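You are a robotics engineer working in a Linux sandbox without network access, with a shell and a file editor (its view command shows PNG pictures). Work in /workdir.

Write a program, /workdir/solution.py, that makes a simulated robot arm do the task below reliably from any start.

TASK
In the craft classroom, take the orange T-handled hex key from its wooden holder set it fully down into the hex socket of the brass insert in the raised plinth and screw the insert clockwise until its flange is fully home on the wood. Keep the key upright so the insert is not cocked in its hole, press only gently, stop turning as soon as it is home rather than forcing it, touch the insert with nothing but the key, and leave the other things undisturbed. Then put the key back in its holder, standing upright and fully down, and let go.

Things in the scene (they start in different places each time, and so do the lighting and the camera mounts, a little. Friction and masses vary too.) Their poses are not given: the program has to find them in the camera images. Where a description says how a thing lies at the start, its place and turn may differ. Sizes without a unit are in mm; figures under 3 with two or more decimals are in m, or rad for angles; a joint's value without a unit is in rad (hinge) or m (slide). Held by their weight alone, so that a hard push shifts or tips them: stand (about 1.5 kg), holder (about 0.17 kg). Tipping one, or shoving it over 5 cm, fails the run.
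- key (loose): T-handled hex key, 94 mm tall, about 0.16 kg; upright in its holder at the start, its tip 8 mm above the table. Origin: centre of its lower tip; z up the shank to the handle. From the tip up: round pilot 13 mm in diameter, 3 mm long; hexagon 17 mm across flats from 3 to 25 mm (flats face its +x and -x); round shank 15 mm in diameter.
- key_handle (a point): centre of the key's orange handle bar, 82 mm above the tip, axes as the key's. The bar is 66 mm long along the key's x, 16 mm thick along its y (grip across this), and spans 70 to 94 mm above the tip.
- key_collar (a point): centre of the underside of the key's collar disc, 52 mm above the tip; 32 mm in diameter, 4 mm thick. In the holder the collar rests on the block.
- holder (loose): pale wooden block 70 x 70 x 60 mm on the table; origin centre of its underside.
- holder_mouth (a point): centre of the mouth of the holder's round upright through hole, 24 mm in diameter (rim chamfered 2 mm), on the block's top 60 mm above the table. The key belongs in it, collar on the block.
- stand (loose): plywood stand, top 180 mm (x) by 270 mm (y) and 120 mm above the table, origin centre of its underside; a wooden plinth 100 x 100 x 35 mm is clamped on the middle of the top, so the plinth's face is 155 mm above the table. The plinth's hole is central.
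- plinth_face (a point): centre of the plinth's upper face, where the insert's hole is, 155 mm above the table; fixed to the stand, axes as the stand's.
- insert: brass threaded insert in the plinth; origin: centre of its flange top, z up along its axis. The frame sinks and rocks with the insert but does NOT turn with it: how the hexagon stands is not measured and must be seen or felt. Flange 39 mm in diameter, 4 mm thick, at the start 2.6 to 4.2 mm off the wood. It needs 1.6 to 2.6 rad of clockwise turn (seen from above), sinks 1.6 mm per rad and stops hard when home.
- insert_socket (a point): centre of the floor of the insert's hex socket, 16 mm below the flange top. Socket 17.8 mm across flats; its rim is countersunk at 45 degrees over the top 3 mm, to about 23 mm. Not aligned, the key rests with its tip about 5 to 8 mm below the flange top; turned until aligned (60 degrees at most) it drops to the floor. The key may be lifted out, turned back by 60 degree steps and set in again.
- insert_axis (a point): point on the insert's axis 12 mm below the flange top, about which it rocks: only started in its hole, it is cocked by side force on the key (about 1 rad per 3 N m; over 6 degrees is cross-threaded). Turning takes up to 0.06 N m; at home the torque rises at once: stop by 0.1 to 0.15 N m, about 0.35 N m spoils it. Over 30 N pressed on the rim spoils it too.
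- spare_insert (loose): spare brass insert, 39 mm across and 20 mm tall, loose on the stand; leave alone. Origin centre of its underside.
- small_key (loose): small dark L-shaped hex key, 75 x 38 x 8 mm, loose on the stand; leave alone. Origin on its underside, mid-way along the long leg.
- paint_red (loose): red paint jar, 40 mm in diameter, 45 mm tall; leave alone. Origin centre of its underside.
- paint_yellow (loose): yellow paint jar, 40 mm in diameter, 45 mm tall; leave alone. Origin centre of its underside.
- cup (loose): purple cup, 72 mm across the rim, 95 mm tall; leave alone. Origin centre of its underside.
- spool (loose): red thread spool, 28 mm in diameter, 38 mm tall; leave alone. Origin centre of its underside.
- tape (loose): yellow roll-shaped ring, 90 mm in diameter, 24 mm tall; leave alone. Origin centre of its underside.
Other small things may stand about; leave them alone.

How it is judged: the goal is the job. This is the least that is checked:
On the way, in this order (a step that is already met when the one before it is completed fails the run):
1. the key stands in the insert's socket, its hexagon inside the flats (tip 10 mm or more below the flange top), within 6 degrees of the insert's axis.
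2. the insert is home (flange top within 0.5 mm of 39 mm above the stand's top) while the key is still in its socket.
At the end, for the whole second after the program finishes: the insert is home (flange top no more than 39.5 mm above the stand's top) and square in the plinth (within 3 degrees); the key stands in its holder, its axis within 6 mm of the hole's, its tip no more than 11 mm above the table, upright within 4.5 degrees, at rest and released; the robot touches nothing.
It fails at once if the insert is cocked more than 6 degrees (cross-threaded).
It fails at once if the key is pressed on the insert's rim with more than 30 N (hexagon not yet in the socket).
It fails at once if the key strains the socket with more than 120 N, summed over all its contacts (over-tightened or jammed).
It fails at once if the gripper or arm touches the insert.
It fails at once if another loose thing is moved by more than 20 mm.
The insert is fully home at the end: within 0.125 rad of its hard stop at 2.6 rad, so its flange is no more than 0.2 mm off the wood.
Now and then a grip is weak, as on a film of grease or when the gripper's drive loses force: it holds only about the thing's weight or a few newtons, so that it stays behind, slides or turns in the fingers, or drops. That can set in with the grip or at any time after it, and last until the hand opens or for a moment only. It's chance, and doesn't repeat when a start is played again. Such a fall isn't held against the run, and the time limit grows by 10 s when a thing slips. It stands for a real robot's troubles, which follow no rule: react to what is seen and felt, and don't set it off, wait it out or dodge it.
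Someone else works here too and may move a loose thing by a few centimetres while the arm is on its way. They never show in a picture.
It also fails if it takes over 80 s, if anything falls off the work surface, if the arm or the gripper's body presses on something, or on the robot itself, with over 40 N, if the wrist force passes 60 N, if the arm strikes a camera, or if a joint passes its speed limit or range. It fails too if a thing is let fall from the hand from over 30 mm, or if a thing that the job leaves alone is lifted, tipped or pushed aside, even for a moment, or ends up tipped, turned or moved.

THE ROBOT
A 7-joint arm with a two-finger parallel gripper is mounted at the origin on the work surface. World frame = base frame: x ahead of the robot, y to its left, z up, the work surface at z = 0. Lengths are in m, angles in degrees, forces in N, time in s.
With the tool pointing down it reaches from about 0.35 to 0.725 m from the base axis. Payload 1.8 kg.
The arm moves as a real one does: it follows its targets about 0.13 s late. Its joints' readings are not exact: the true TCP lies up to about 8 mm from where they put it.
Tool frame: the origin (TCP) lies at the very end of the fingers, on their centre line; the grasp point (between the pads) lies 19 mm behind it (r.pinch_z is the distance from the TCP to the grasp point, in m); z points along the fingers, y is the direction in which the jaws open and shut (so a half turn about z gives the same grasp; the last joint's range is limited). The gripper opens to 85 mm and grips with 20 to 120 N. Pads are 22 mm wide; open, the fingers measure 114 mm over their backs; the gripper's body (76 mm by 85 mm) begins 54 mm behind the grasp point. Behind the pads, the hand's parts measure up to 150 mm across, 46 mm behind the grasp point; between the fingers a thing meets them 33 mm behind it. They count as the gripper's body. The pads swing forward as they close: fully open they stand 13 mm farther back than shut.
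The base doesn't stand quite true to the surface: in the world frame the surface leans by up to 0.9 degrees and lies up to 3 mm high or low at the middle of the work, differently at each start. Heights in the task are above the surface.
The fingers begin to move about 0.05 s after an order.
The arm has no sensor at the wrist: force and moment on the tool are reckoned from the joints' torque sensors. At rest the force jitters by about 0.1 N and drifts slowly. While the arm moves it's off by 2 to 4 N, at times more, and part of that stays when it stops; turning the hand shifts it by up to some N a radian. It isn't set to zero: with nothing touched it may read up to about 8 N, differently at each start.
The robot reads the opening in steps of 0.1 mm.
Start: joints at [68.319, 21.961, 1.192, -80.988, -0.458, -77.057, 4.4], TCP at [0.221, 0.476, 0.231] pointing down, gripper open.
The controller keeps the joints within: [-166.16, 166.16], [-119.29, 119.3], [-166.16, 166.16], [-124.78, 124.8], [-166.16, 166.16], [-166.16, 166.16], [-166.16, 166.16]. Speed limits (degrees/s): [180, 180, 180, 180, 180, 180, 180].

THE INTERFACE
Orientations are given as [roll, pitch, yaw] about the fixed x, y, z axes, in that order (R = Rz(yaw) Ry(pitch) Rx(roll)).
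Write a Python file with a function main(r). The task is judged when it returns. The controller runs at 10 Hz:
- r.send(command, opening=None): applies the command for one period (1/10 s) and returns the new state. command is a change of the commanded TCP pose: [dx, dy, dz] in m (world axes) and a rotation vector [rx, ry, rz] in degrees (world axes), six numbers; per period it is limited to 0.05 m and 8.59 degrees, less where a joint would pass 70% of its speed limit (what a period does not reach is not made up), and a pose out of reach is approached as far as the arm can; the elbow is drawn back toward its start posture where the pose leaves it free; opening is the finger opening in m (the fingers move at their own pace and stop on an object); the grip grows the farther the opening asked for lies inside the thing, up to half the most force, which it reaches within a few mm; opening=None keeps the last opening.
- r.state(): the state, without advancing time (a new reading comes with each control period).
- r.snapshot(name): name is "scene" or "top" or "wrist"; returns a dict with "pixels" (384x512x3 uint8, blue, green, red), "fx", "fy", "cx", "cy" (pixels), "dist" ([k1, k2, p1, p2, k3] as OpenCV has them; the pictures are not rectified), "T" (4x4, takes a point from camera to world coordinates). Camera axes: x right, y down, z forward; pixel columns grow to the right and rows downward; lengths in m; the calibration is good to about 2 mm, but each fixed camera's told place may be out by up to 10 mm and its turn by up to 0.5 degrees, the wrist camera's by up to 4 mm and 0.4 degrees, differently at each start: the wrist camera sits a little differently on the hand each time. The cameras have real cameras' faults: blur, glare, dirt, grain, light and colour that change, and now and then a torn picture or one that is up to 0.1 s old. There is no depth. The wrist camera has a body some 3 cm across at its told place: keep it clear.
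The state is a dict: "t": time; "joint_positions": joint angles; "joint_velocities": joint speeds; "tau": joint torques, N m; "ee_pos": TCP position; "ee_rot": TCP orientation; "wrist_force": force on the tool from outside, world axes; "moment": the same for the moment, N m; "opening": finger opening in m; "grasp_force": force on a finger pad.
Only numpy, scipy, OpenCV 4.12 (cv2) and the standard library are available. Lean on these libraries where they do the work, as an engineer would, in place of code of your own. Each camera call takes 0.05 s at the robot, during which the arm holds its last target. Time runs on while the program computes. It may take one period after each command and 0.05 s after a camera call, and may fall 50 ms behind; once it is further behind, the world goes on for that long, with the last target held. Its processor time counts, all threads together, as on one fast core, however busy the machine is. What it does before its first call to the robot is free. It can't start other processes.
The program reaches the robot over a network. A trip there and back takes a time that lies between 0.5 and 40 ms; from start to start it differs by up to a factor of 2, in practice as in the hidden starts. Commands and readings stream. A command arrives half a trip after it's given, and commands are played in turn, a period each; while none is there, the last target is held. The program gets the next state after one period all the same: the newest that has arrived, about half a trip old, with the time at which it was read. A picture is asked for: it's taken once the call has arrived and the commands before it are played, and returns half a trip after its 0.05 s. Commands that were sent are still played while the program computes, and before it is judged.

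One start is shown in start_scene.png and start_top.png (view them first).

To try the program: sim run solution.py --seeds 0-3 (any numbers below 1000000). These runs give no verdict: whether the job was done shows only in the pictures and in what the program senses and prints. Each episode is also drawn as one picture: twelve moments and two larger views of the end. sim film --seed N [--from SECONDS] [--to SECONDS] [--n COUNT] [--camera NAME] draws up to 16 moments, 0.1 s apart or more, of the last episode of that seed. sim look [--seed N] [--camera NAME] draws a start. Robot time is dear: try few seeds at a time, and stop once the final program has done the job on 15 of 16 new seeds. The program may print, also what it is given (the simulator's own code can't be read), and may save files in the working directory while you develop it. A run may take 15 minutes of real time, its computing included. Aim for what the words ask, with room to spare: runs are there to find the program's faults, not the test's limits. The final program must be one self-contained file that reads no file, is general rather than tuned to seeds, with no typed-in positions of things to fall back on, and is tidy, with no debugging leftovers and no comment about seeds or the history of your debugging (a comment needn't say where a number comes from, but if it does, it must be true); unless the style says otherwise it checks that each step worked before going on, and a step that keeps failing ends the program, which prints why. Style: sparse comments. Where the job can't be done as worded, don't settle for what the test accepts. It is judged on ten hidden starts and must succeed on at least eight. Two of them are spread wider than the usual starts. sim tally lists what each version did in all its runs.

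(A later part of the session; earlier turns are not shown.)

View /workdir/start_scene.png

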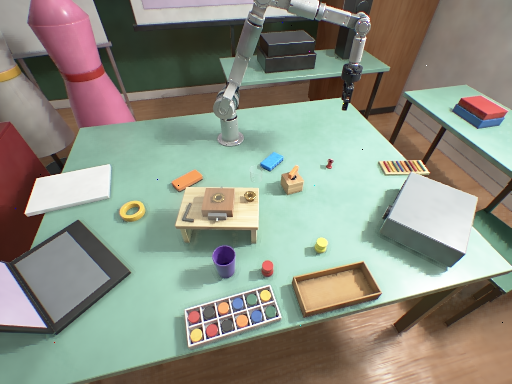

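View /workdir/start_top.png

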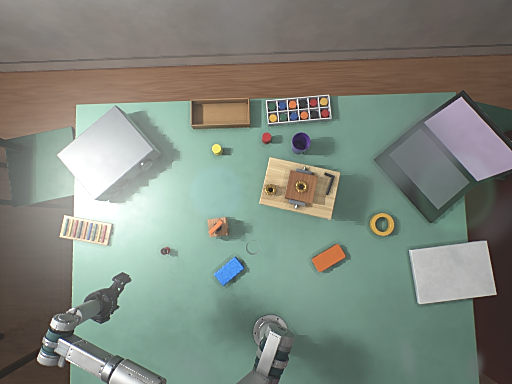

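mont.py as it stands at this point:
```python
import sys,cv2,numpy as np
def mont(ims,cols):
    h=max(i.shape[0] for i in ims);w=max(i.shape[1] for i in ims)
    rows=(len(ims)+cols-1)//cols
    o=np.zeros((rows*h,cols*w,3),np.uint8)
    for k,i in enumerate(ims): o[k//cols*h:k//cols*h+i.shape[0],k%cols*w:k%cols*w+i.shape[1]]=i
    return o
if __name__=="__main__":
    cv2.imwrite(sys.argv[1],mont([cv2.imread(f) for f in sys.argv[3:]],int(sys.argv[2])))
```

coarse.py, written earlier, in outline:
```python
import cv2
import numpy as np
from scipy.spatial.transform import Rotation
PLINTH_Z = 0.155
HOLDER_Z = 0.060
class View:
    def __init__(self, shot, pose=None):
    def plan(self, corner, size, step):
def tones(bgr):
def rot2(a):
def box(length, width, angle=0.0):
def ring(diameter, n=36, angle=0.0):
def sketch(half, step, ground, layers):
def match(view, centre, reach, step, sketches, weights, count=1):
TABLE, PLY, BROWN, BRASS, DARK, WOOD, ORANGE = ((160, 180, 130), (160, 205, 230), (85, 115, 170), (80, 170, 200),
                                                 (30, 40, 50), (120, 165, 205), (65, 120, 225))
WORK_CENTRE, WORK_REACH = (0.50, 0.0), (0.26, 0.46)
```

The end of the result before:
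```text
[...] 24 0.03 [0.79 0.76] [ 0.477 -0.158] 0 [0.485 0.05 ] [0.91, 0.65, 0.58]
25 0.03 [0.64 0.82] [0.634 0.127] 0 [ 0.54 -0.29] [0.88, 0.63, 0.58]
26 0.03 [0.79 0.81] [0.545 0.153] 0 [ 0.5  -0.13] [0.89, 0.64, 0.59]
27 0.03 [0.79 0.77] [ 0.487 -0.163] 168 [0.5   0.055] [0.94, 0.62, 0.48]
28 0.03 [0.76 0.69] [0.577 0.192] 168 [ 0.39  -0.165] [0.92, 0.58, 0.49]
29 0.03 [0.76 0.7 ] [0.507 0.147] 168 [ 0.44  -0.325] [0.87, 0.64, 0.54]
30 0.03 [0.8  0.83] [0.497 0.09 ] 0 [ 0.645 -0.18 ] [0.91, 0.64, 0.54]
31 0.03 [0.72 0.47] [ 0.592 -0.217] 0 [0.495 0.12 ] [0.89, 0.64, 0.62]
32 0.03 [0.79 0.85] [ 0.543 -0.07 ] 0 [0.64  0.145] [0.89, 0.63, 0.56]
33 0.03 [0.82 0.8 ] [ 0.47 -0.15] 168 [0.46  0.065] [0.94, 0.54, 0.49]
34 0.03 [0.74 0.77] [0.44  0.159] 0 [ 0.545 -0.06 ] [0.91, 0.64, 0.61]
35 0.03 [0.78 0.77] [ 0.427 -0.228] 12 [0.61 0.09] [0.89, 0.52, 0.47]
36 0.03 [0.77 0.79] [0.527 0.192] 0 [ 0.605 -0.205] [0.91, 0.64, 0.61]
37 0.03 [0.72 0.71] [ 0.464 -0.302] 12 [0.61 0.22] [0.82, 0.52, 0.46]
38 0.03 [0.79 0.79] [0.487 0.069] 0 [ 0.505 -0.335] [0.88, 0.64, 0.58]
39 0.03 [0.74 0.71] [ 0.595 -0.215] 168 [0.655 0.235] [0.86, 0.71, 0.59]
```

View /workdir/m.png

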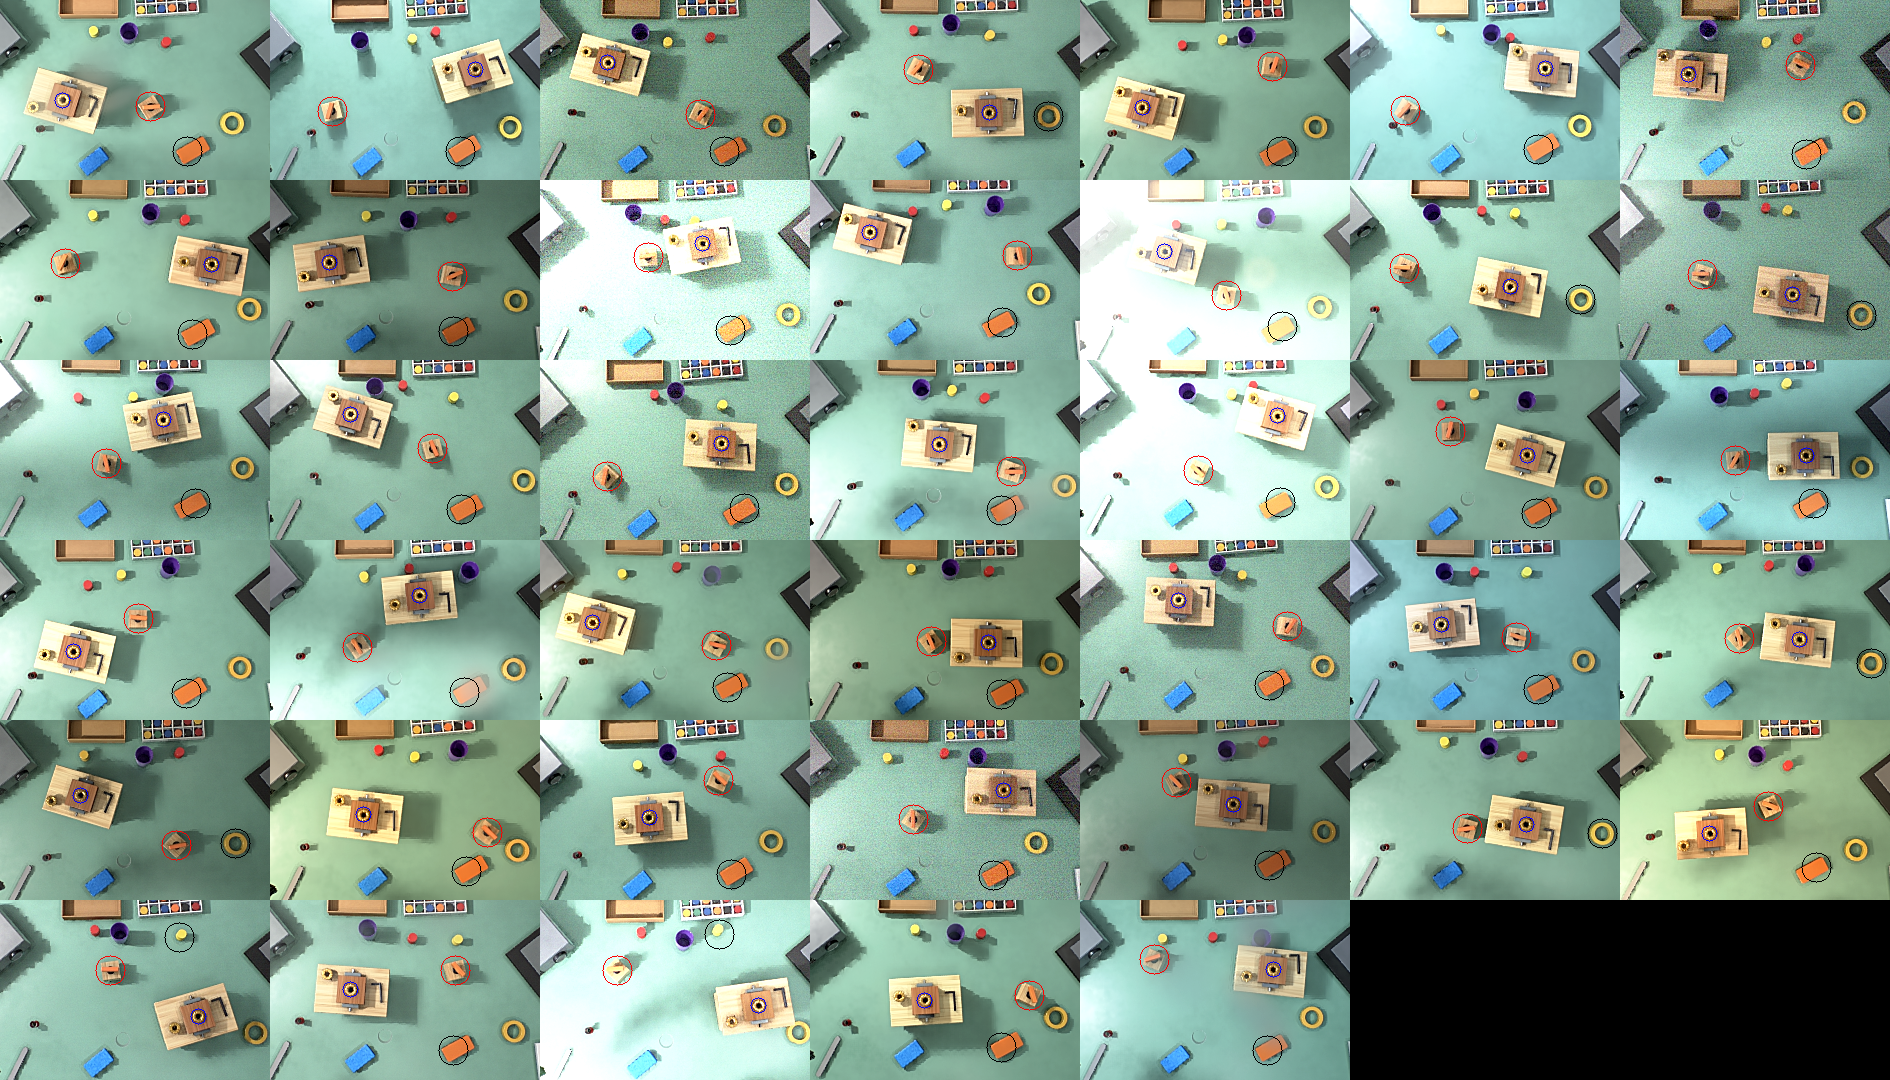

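```bash
cd /workdir; cat > p1_.py <<'E'
import pickle
def main(r):
    log=[];shots=[]
    s=r.state()
    top=r.snapshot('top');tag="%08x"%(hash(tuple(np.array(top['T']).ravel()))&0xffffffff);print(tag)
    st,h=survey(View(top));stand=st[2];hold=h[0][1]
    c=dict(p=np.array(s['ee_pos']),R=Rotation.from_euler('xyz',s['ee_rot'],degrees=True))
    def send(dp,dr,o=None,lab=''):
        s=r.send(np.r_[dp,np.degrees(dr)],o);c['p']=c['p']+dp;c['R']=Rotation.from_rotvec(dr)*c['R']
        log.append(dict(s,cp=c['p'],cr=c['R'].as_euler('xyz',degrees=True),lab=lab))
    def go(p,yaw,v=.3,w=60,o=None,hold=5,lab='',smooth=True):
        dp=np.array(p)-c['p'];dr=(Rotation.from_euler('xyz',[180,0,yaw],degrees=True)*c['R'].inv()).as_rotvec()
        n=int(max(np.linalg.norm(dp)/v,np.degrees(np.linalg.norm(dr))/w,.3)*10*(1.5 if smooth else 1))+1
        u=np.linspace(0,1,n+1)
        if smooth:u=u*u*(3-2*u)
        for k in np.diff(u): send(dp*k,dr*k,o,lab)
        for k in range(hold): send(np.zeros(3),np.zeros(3),o,'hold')
    def snap(l): shots.append(dict(r.snapshot('wrist'),s=r.state(),lab=l))
    go([*hold,.23],0);snap('key')
    go([*hold,.13],0,o=.04);snap('key');snap('key')
    go([*hold,.26],0,o=.016)
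    az=np.degrees(np.arctan2(stand[1],stand[0]))
    go([*stand,.26],az+90);snap('ins')
    go([*stand,.20],az+90);snap('ins')
    go([*stand,.20],az,w=40,lab='turn40',smooth=False);snap('ins')
    go([*stand,.20],az-20,w=6,lab='turn6',smooth=False,hold=10)
    go([*stand,.20],az-90);snap('ins')
    go([*stand,.19],az-90,v=.005,lab='down',smooth=False,hold=10)
    go([*stand,.195],az-90,v=.005,lab='up',smooth=False,hold=10)
    pickle.dump(dict(log=log,shots=shots,stand=stand,hold=hold),open('d/p1_%s.pk'%tag,'wb'))
E
cat coarse.py p1_.py > p1.py; time sim run p1.py --seeds 0,9; python3 -c "
import cv2,pickle,glob
from mont import mont
cv2.imwrite('m.png',mont([s['pixels'] for f in glob.glob('d/p1_*') for i,s in enumerate(pickle.load(open(f,'rb'))['shots']) if i!=2],3))"
```

View /workdir/m.png

```text
seed 0: ran (26.7 s)
  peaks (forces smoothed over 0.04 s; joint_speed as a share of its limit): {'wrist_N': 1.53, 'joint_speed': 0.3}
  printed:
    22d4e767
seed 9: ran (25.51 s)
  peaks (forces smoothed over 0.04 s; joint_speed as a share of its limit): {'wrist_N': 1.85, 'joint_speed': 0.38}
  printed:
    3fbd8c87
seed 0 drawn, picture: /workdir/pics/film_4_0.png
seed 9 drawn, picture: /workdir/pics/film_4_9.png
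2 run

real	0m38.372s
user	0m0.029s
sys	0m0.010s
```

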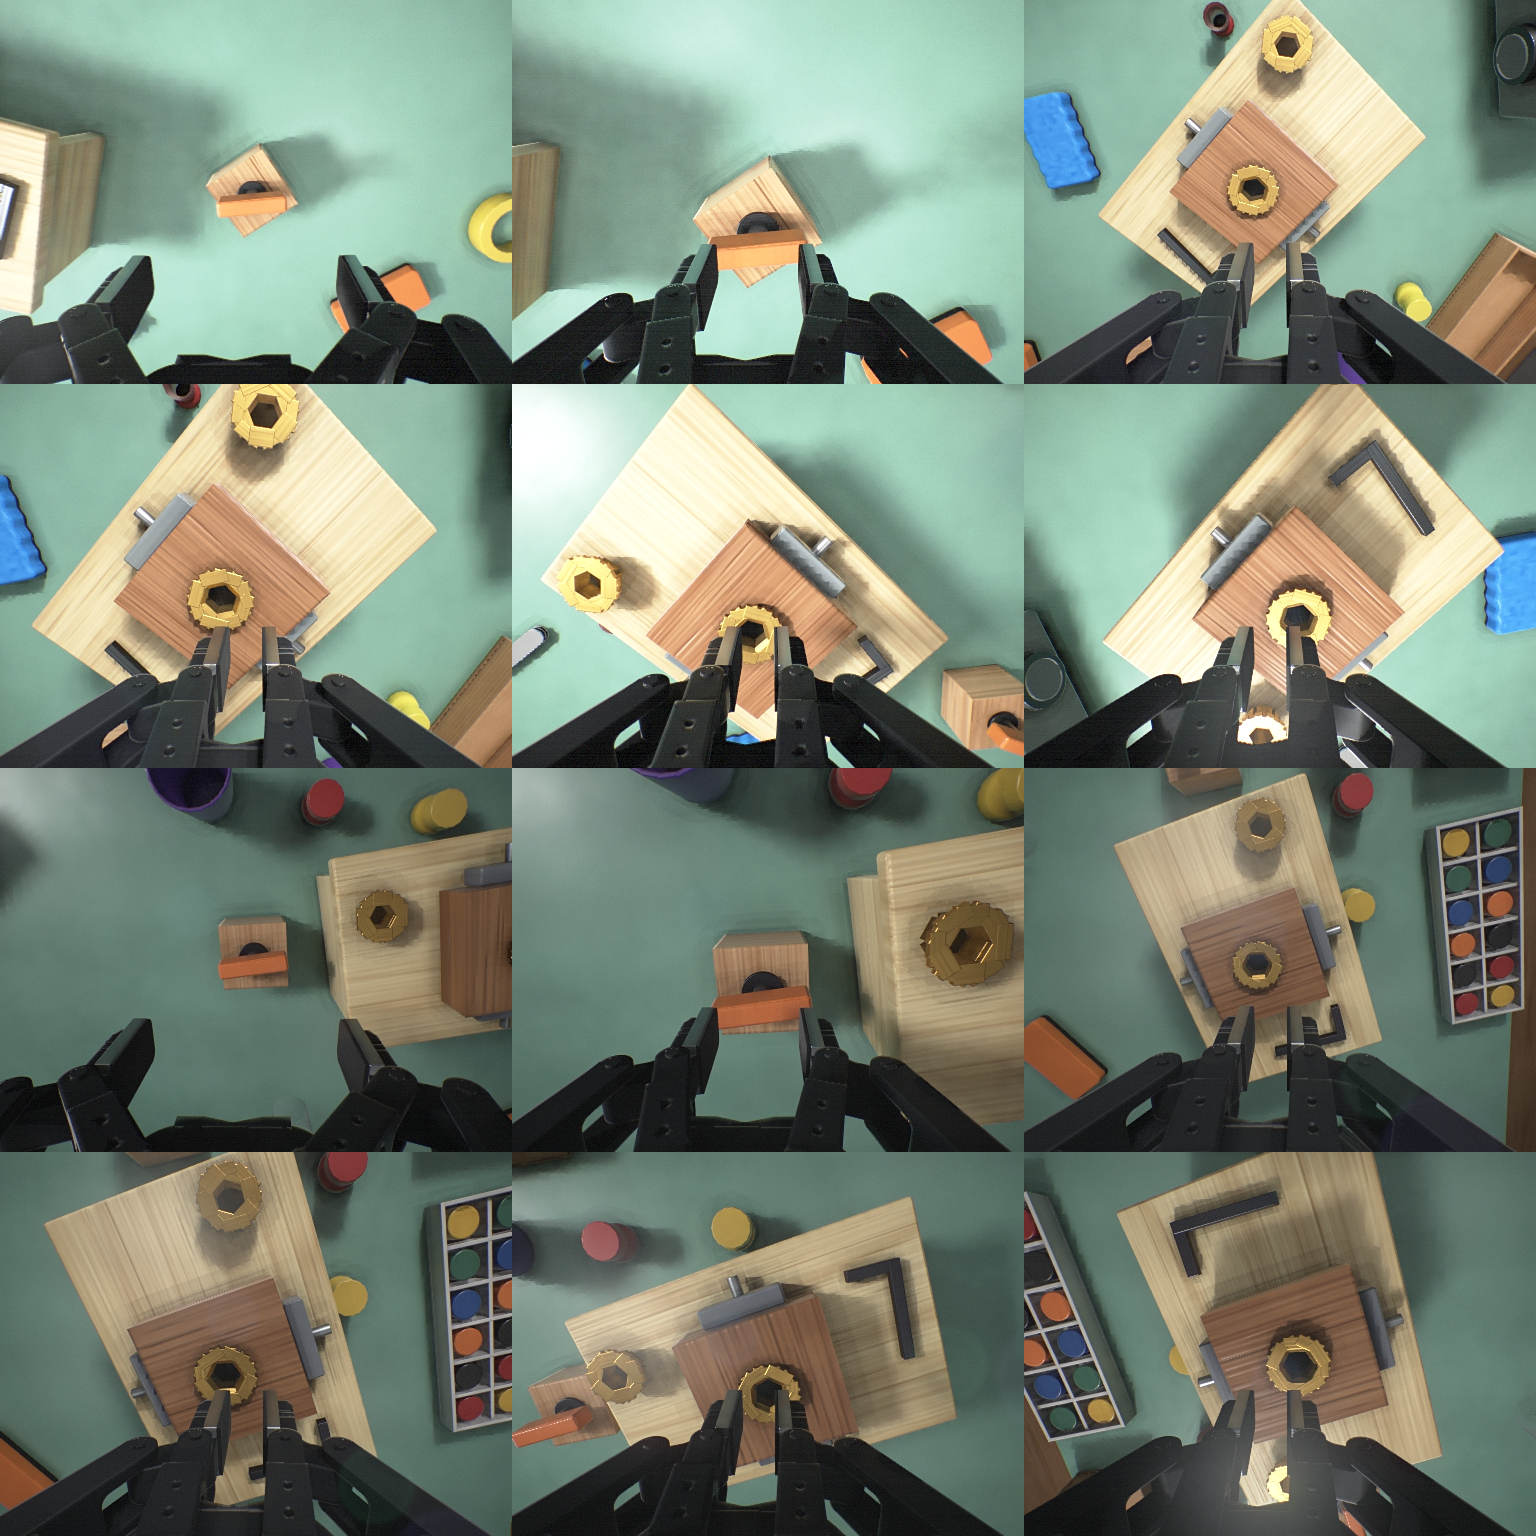

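```bash
cd /workdir; cat > plot.py <<'E'
import cv2,numpy as np
def plot(t,panels,fn,W=1700,H=190,marks=()):
    t=np.array(t);out=[]
    cols=[(0,0,220),(0,150,0),(220,0,0),(0,0,0)]
    for name,Y in panels:
        Y=np.array(Y,float).reshape(len(t),-1);im=np.full((H,W,3),255,np.uint8)
        lo,hi=np.nanmin(Y),np.nanmax(Y);hi+=1e-9
        X=lambda x:70+(x-t[0])/(t[-1]-t[0])*(W-80)
        for g in np.linspace(lo,hi,5):
            y=int(H-15-(g-lo)/(hi-lo)*(H-30));cv2.line(im,(70,y),(W,y),(225,225,225));cv2.putText(im,'%.4g'%g,(0,y+4),0,.4,(0,0,0))
        for g in np.arange(np.ceil(t[0]),t[-1]):
            x=int(X(g));cv2.line(im,(x,0),(x,H),(225,225,225));cv2.putText(im,'%d'%g,(x,H-2),0,.35,(0,0,0))
        for k in range(Y.shape[1]):
            cv2.polylines(im,[np.c_[X(t),H-15-(Y[:,k]-lo)/(hi-lo)*(H-30)].astype(np.int32)],False,cols[k%4],1,cv2.LINE_AA)
        cv2.putText(im,name,(80,12),0,.5,(0,0,0));out.append(im)
    for i,(x,l) in enumerate(marks): cv2.putText(out[0],l,(int(X(x)),30+12*(i%6)),0,.4,(200,0,200))
    cv2.imwrite(fn,np.vstack(out))
E
cat > t2.py <<'E'
import pickle,glob
from plot import *
from coarse import *
from mont import mont
np.set_printoptions(precision=4,suppress=True,linewidth=200)
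ims=[]
for i,f in enumerate(glob.glob('d/p1_*')):
    d=pickle.load(open(f,'rb'));L=d['log'];g=lambda k:np.array([l[k] for l in L])
    plot(g('t'),[('pos',g('ee_pos')),('poserr',np.clip((g('ee_pos')-g('cp'))*1e3,-2,2)),('yaw',g('ee_rot')[:,2]),('roterr',np.clip((g('ee_rot')-g('cr')+180)%360-180,-2,2)),('F',g('wrist_force')),('M',g('moment')[:,:2]),('Mz,tau7',np.c_[g('moment')[:,2],g('tau')[:,6]]),('open',g('opening'))],f'pl{i}.png')
    for s in d['shots']:
        E=np.eye(4);E[:3,:3]=Rotation.from_euler('xyz',s['s']['ee_rot'],degrees=True).as_matrix();E[:3,3]=s['s']['ee_pos']
        C=np.linalg.inv(E)@s['T'];print(C[:3,3]*1e3,Rotation.from_matrix(C[:3,:3]).as_euler('xyz',degrees=True))
    for k in (0,1,3,4):
        ims.append(cv2.resize(d['shots'][k]['pixels'][140:290,175:325],None,fx=3.3,fy=3.3,interpolation=cv2.INTER_CUBIC))
cv2.imwrite('m.png',mont(ims,4))
E
python3 t2.py
```

View /workdir/pl0.png

View /workdir/pl1.png

View /workdir/m.png

```text
[  75.2184    9.7185 -143.3652] [-17.1043  -0.0077  90.0141]
[  75.3321    9.9223 -144.3836] [-16.9794  -0.0112  90.0301]
[  75.3507    9.9526 -144.2195] [-16.9965  -0.0073  90.0324]
[  75.3618    9.914  -143.8914] [-17.0331  -0.008   90.0308]
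[  75.3161   10.1999 -144.3414] [-17.0319   0.0528  90.0385]
[  75.185     9.9034 -143.9366] [-17.0324  -0.0064  90.0543]
[  75.3612   10.5455 -144.3087] [-17.046   -0.0407  90.0347]
[  75.2523    9.8518 -143.0194] [-17.1334  -0.0027  90.0336]
[  75.3546    9.9578 -144.2612] [-17.0004  -0.0159  90.0352]
[  75.3664    9.9215 -144.1746] [-17.0054  -0.0145  90.034 ]
[  75.1369    9.8535 -144.0725] [-17.008    0.002   90.0247]
[  75.3677   10.0025 -144.0314] [-17.0311   0.0102  90.0336]
[  75.2275    9.8812 -143.6272] [-17.0631   0.0159  90.0466]
[  75.3441   10.1913 -144.0798] [-17.0378  -0.0172  90.0357]
```

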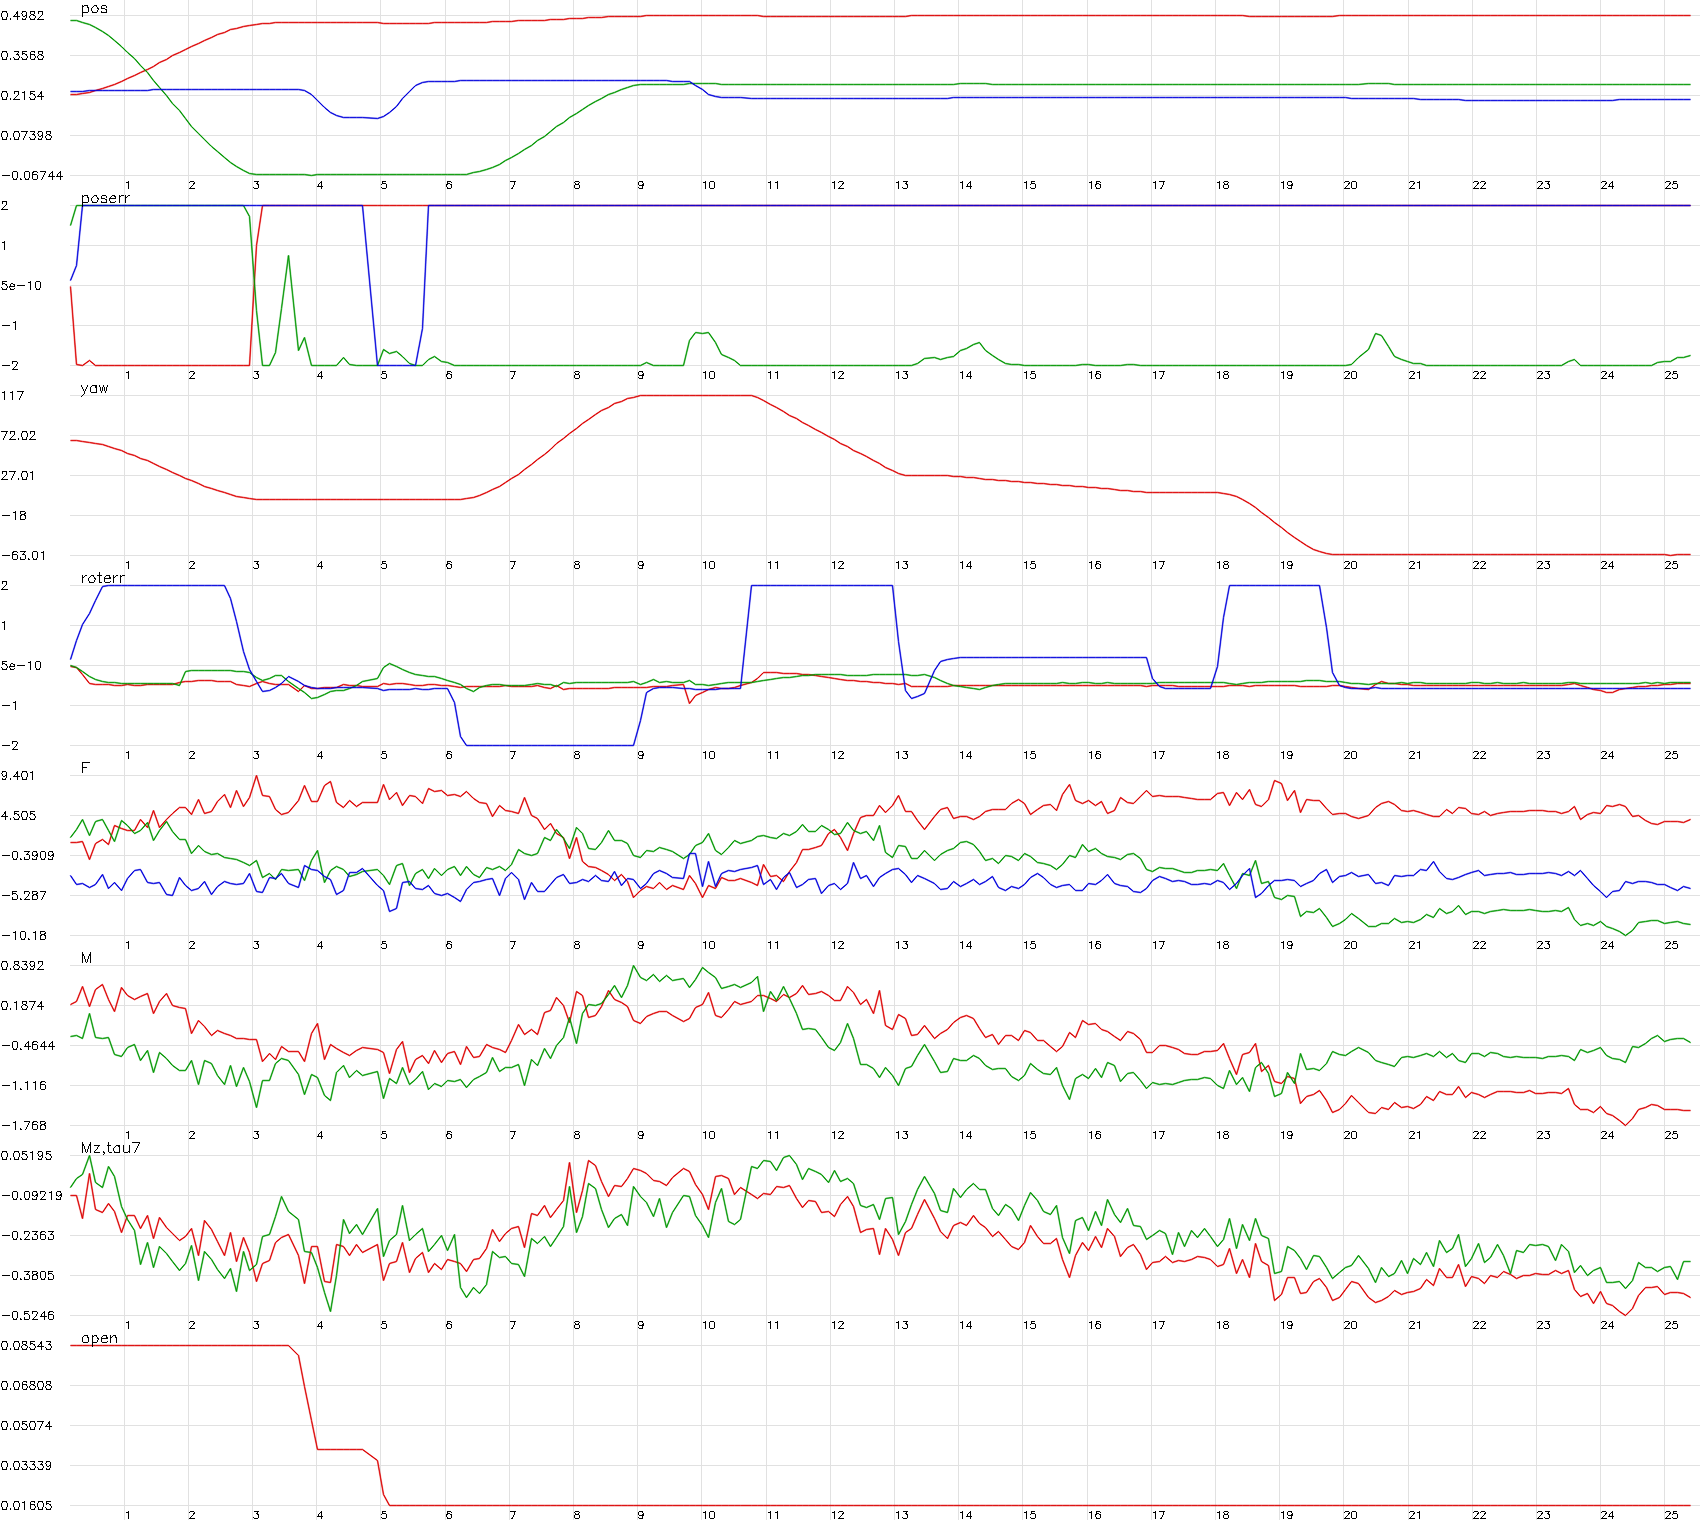

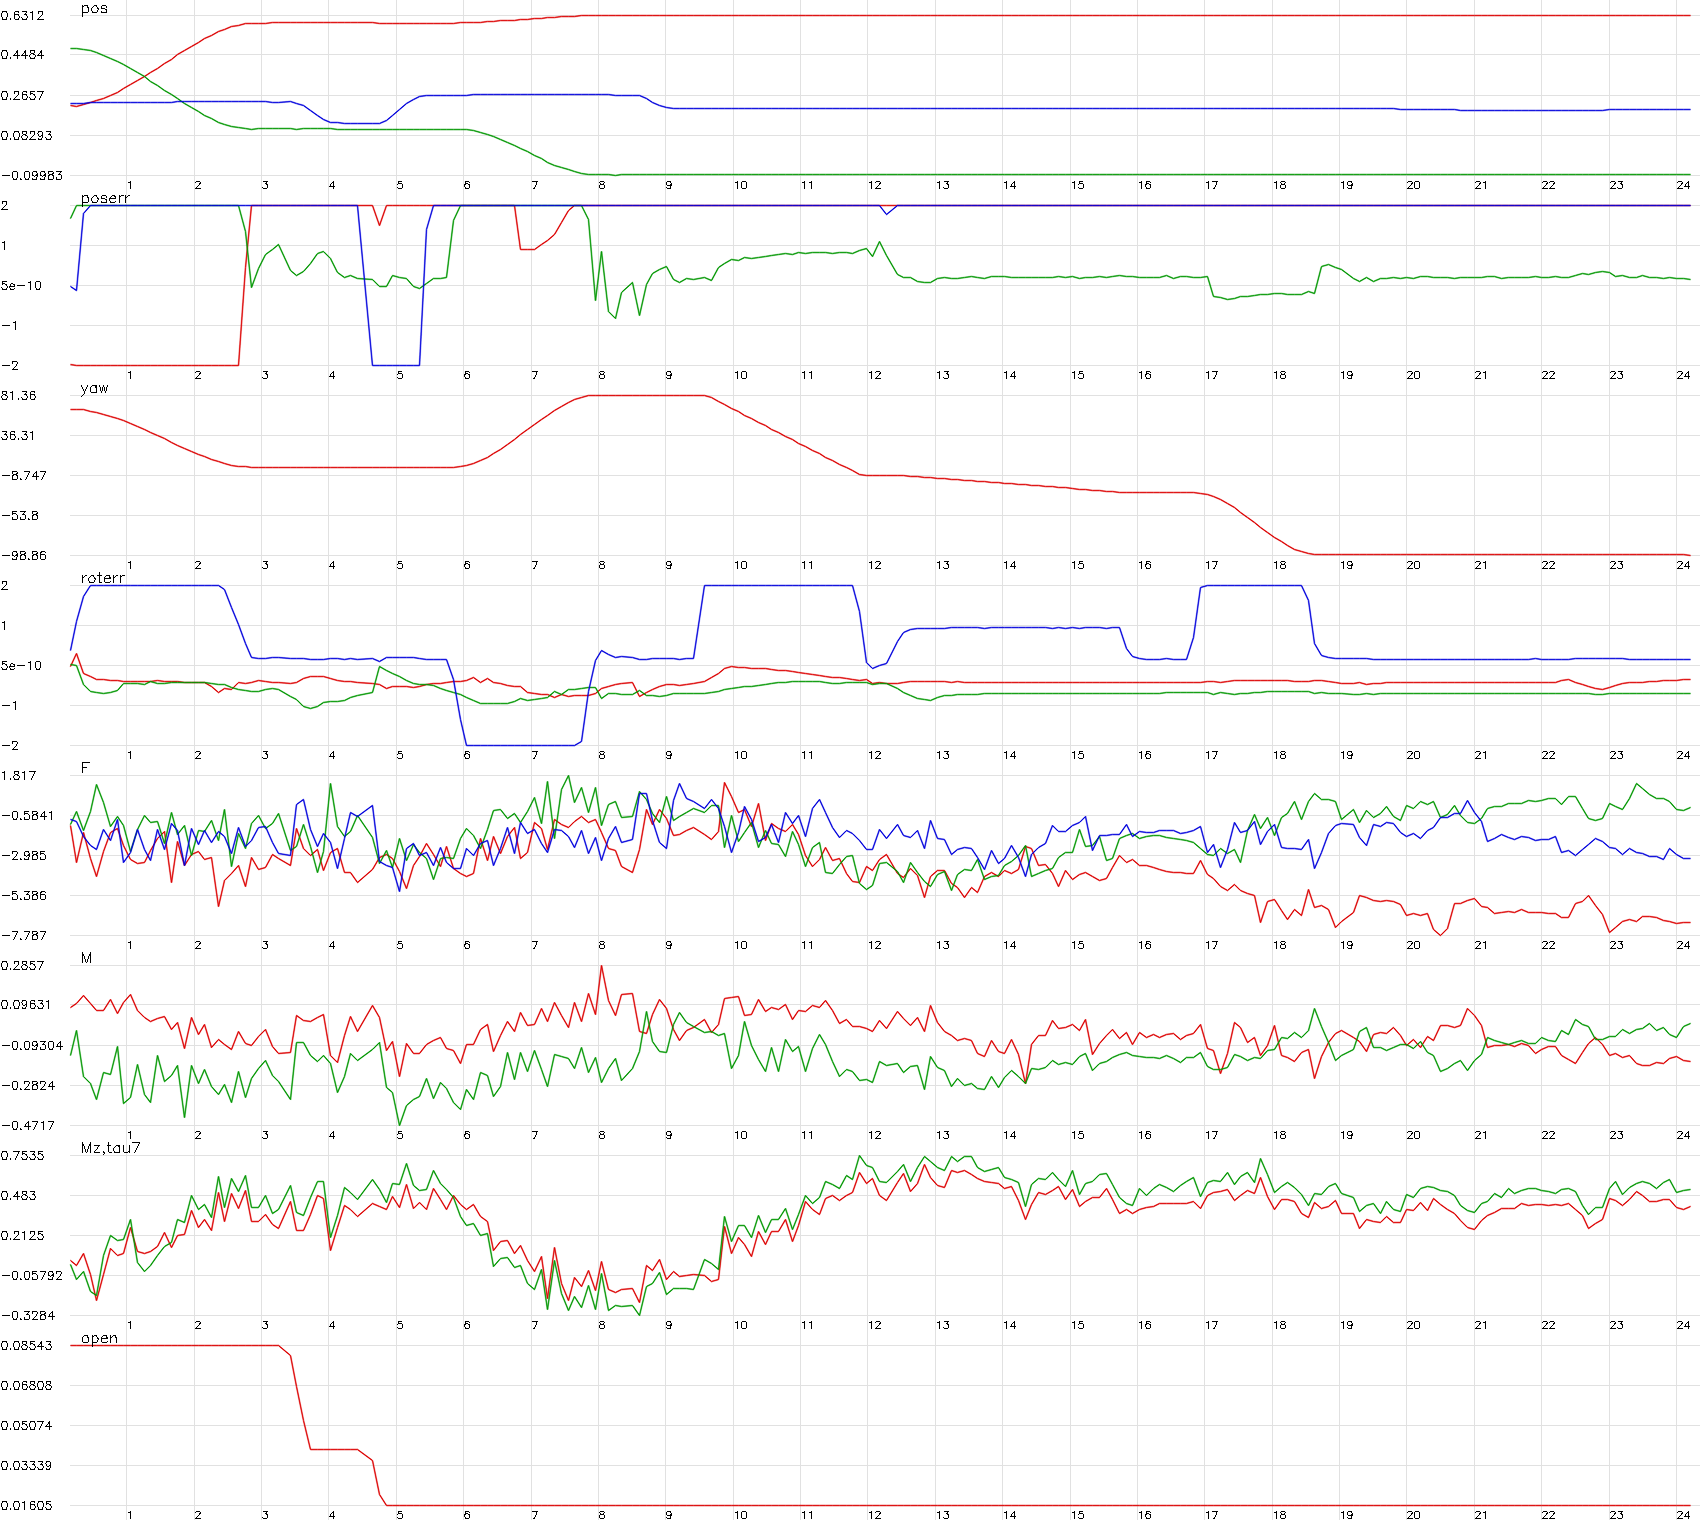

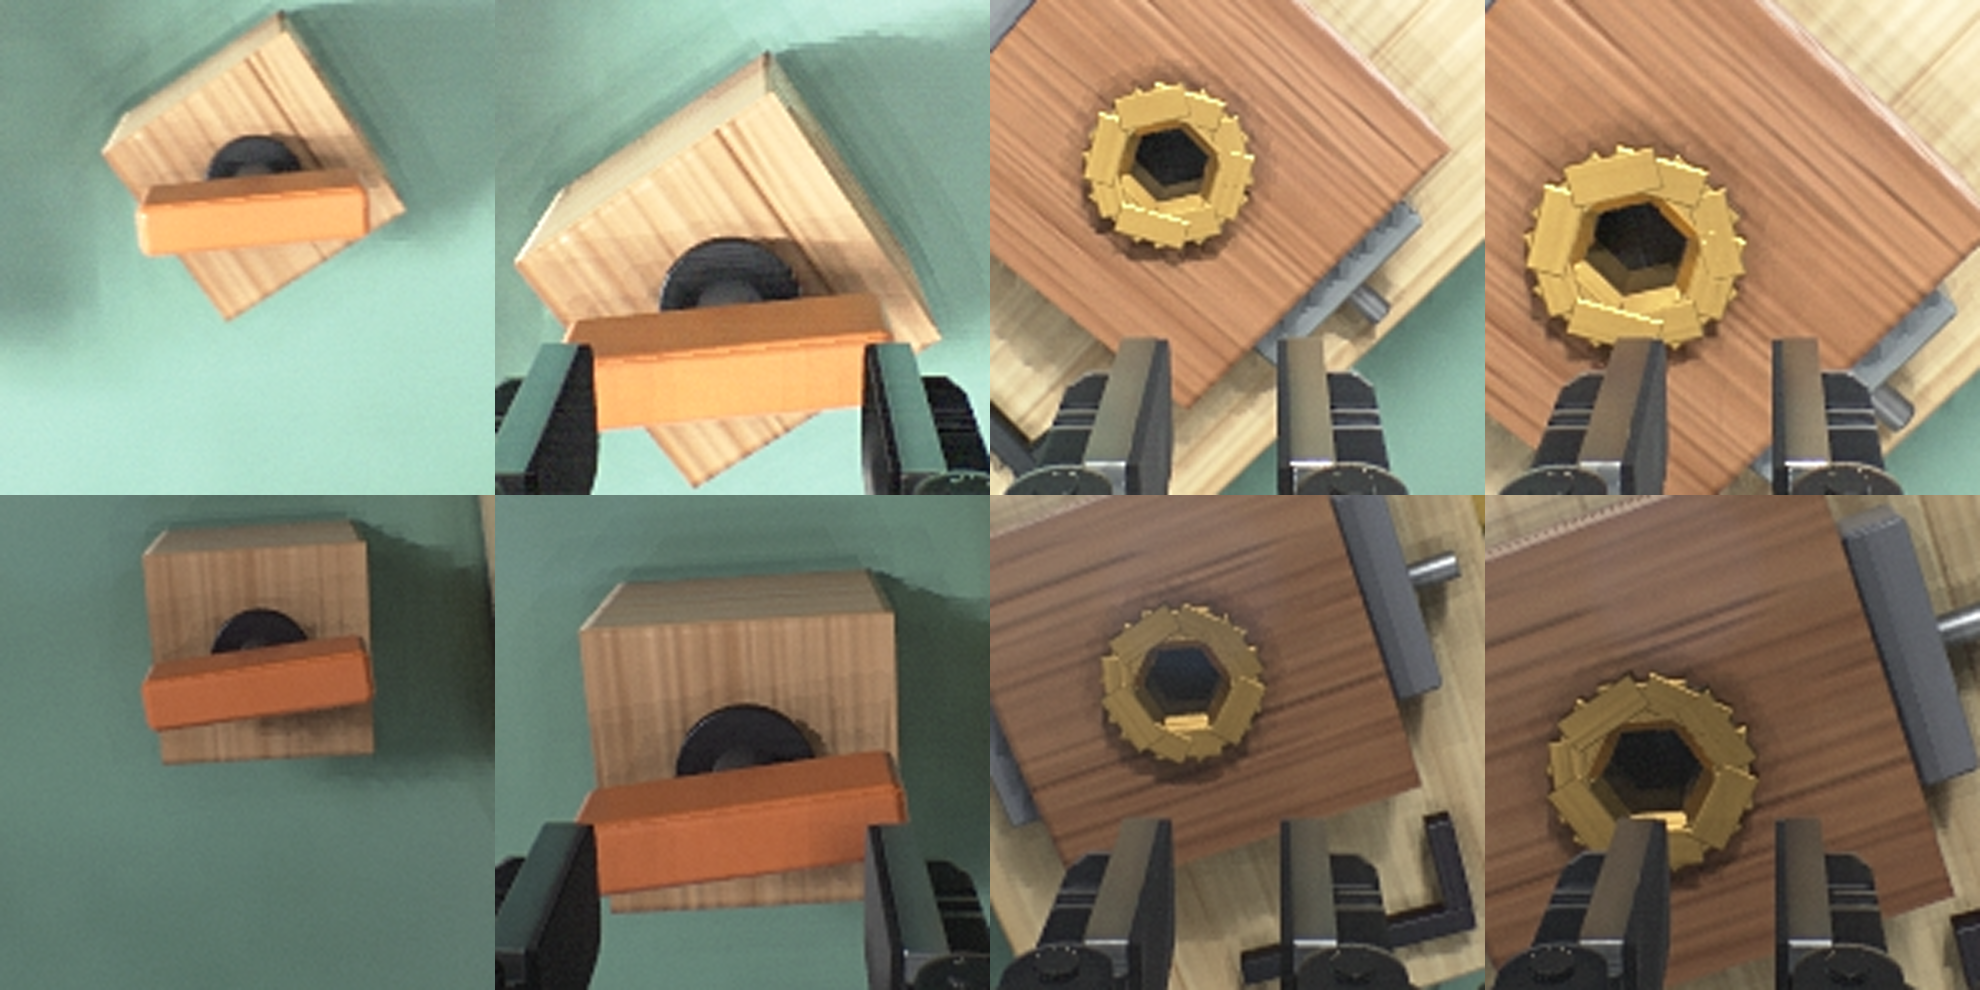

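```bash
cd /workdir; cat > t3.py <<'E'
import pickle,glob
from plot import *
from coarse import *
np.set_printoptions(precision=4,suppress=True,linewidth=200)
for i,f in enumerate(glob.glob('d/p1_*')):
    d=pickle.load(open(f,'rb'));L=d['log'];g=lambda k:np.array([l[k] for l in L])
    F=g('wrist_force');M=g('moment');R=Rotation.from_euler('xyz',g('ee_rot'),degrees=True)
    P=[]
    for nm,FF,MM in(('world',F,M),('tool',R.inv().apply(F),R.inv().apply(M))):
        A=np.linalg.lstsq(np.diff(FF,axis=0),np.diff(MM,axis=0),rcond=None)[0]
        res=MM-FF@A;print(nm,'\n',A.T,res.std(0),np.diff(res,axis=0).std(0)/1.41)
        P+=[(nm+' Mxy',res[:,:2]),(nm+' Mz',res[:,2])]
    e=(g('ee_pos')-g('cp'))*1e3;e-=np.median(e,0)
    re=(g('ee_rot')-g('cr')+180)%360-180;re-=np.median(re[-50:],0)
    plot(g('t'),P+[('poserr',np.clip(e,-2,2)),('rot',np.clip(re,-1,1)),('Ftool',FF),('qd7',np.clip(g('joint_velocities')[:,6],-10,10))],f'pl{i}.png')
    print(g('t')[:8],g('joint_positions')[::40])
E
python3 t3.py
```

View /workdir/pl1.png

```text
world 
 [[ 0.0013  0.1633  0.0309]
 [-0.1672  0.0017  0.0103]
 [-0.0359  0.0019 -0.0004]] [0.0691 0.123  0.0814] [0.0229 0.0302 0.0242]
tool 
 [[ 0.002  -0.1662 -0.0447]
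 [ 0.1682  0.0016 -0.0157]
 [ 0.0454  0.0154 -0.0004]] [0.0375 0.0258 0.0157] [0.0219 0.0192 0.0104]
[0.1583 0.2583 0.3583 0.4583 0.5583 0.6583 0.7583 0.8583] [[ 68.4007  22.2832   1.4807 -81.2086  -0.0369 -76.9037   4.1308]
 [  7.4348  22.1418 -14.406  -95.6729   5.5316 -62.2122  -7.8538]
 [ 15.4143  19.0972  14.0191 -79.5091  -4.4368 -81.2394 -65.3255]
 [ 33.587   27.3833  -3.8789 -77.8137   1.5519 -74.476  -21.4418]
 [ 32.9971  27.4043  -2.7223 -77.3499   0.6275 -75.0328  20.3195]
 [ 35.5633  28.9535  -7.1021 -75.5464   3.0708 -76.128   91.598 ]
 [ 31.0352  27.6334   0.1295 -77.5531  -0.4873 -75.3831  94.3038]]
world 
 [[ 0.0012 -0.0354  0.0285]
 [ 0.0231  0.0024  0.0548]
 [-0.0218 -0.0728 -0.    ]] [0.0866 0.1134 0.1336] [0.036  0.038  0.0437]
tool 
 [[ 0.0003  0.03   -0.0588]
 [-0.0362  0.      0.0658]
 [ 0.066  -0.0671  0.0021]] [0.0234 0.0257 0.0185] [0.022  0.0205 0.0161]
[0.1583 0.2583 0.3583 0.4583 0.5583 0.6583 0.7583 0.8583] [[ 68.3832  22.2832   1.4844 -81.2048  -0.1231 -77.2118   4.7151]
 [ 17.1284  36.3985  -4.9251 -73.9414   2.4967 -69.0157  12.1758]
 [-12.2362  35.4335  13.0393 -53.8987  -6.8402 -90.8198 -82.8945]
 [ -3.834   38.2508  -3.1342 -59.5452   1.484  -81.5842   2.893 ]
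 [ -6.2925  37.4115   1.9676 -60.4091  -1.8986 -81.743   24.4118]
 [ -5.312   38.6418   0.0404 -59.5038  -0.7187 -82.3278  93.696 ]]
```

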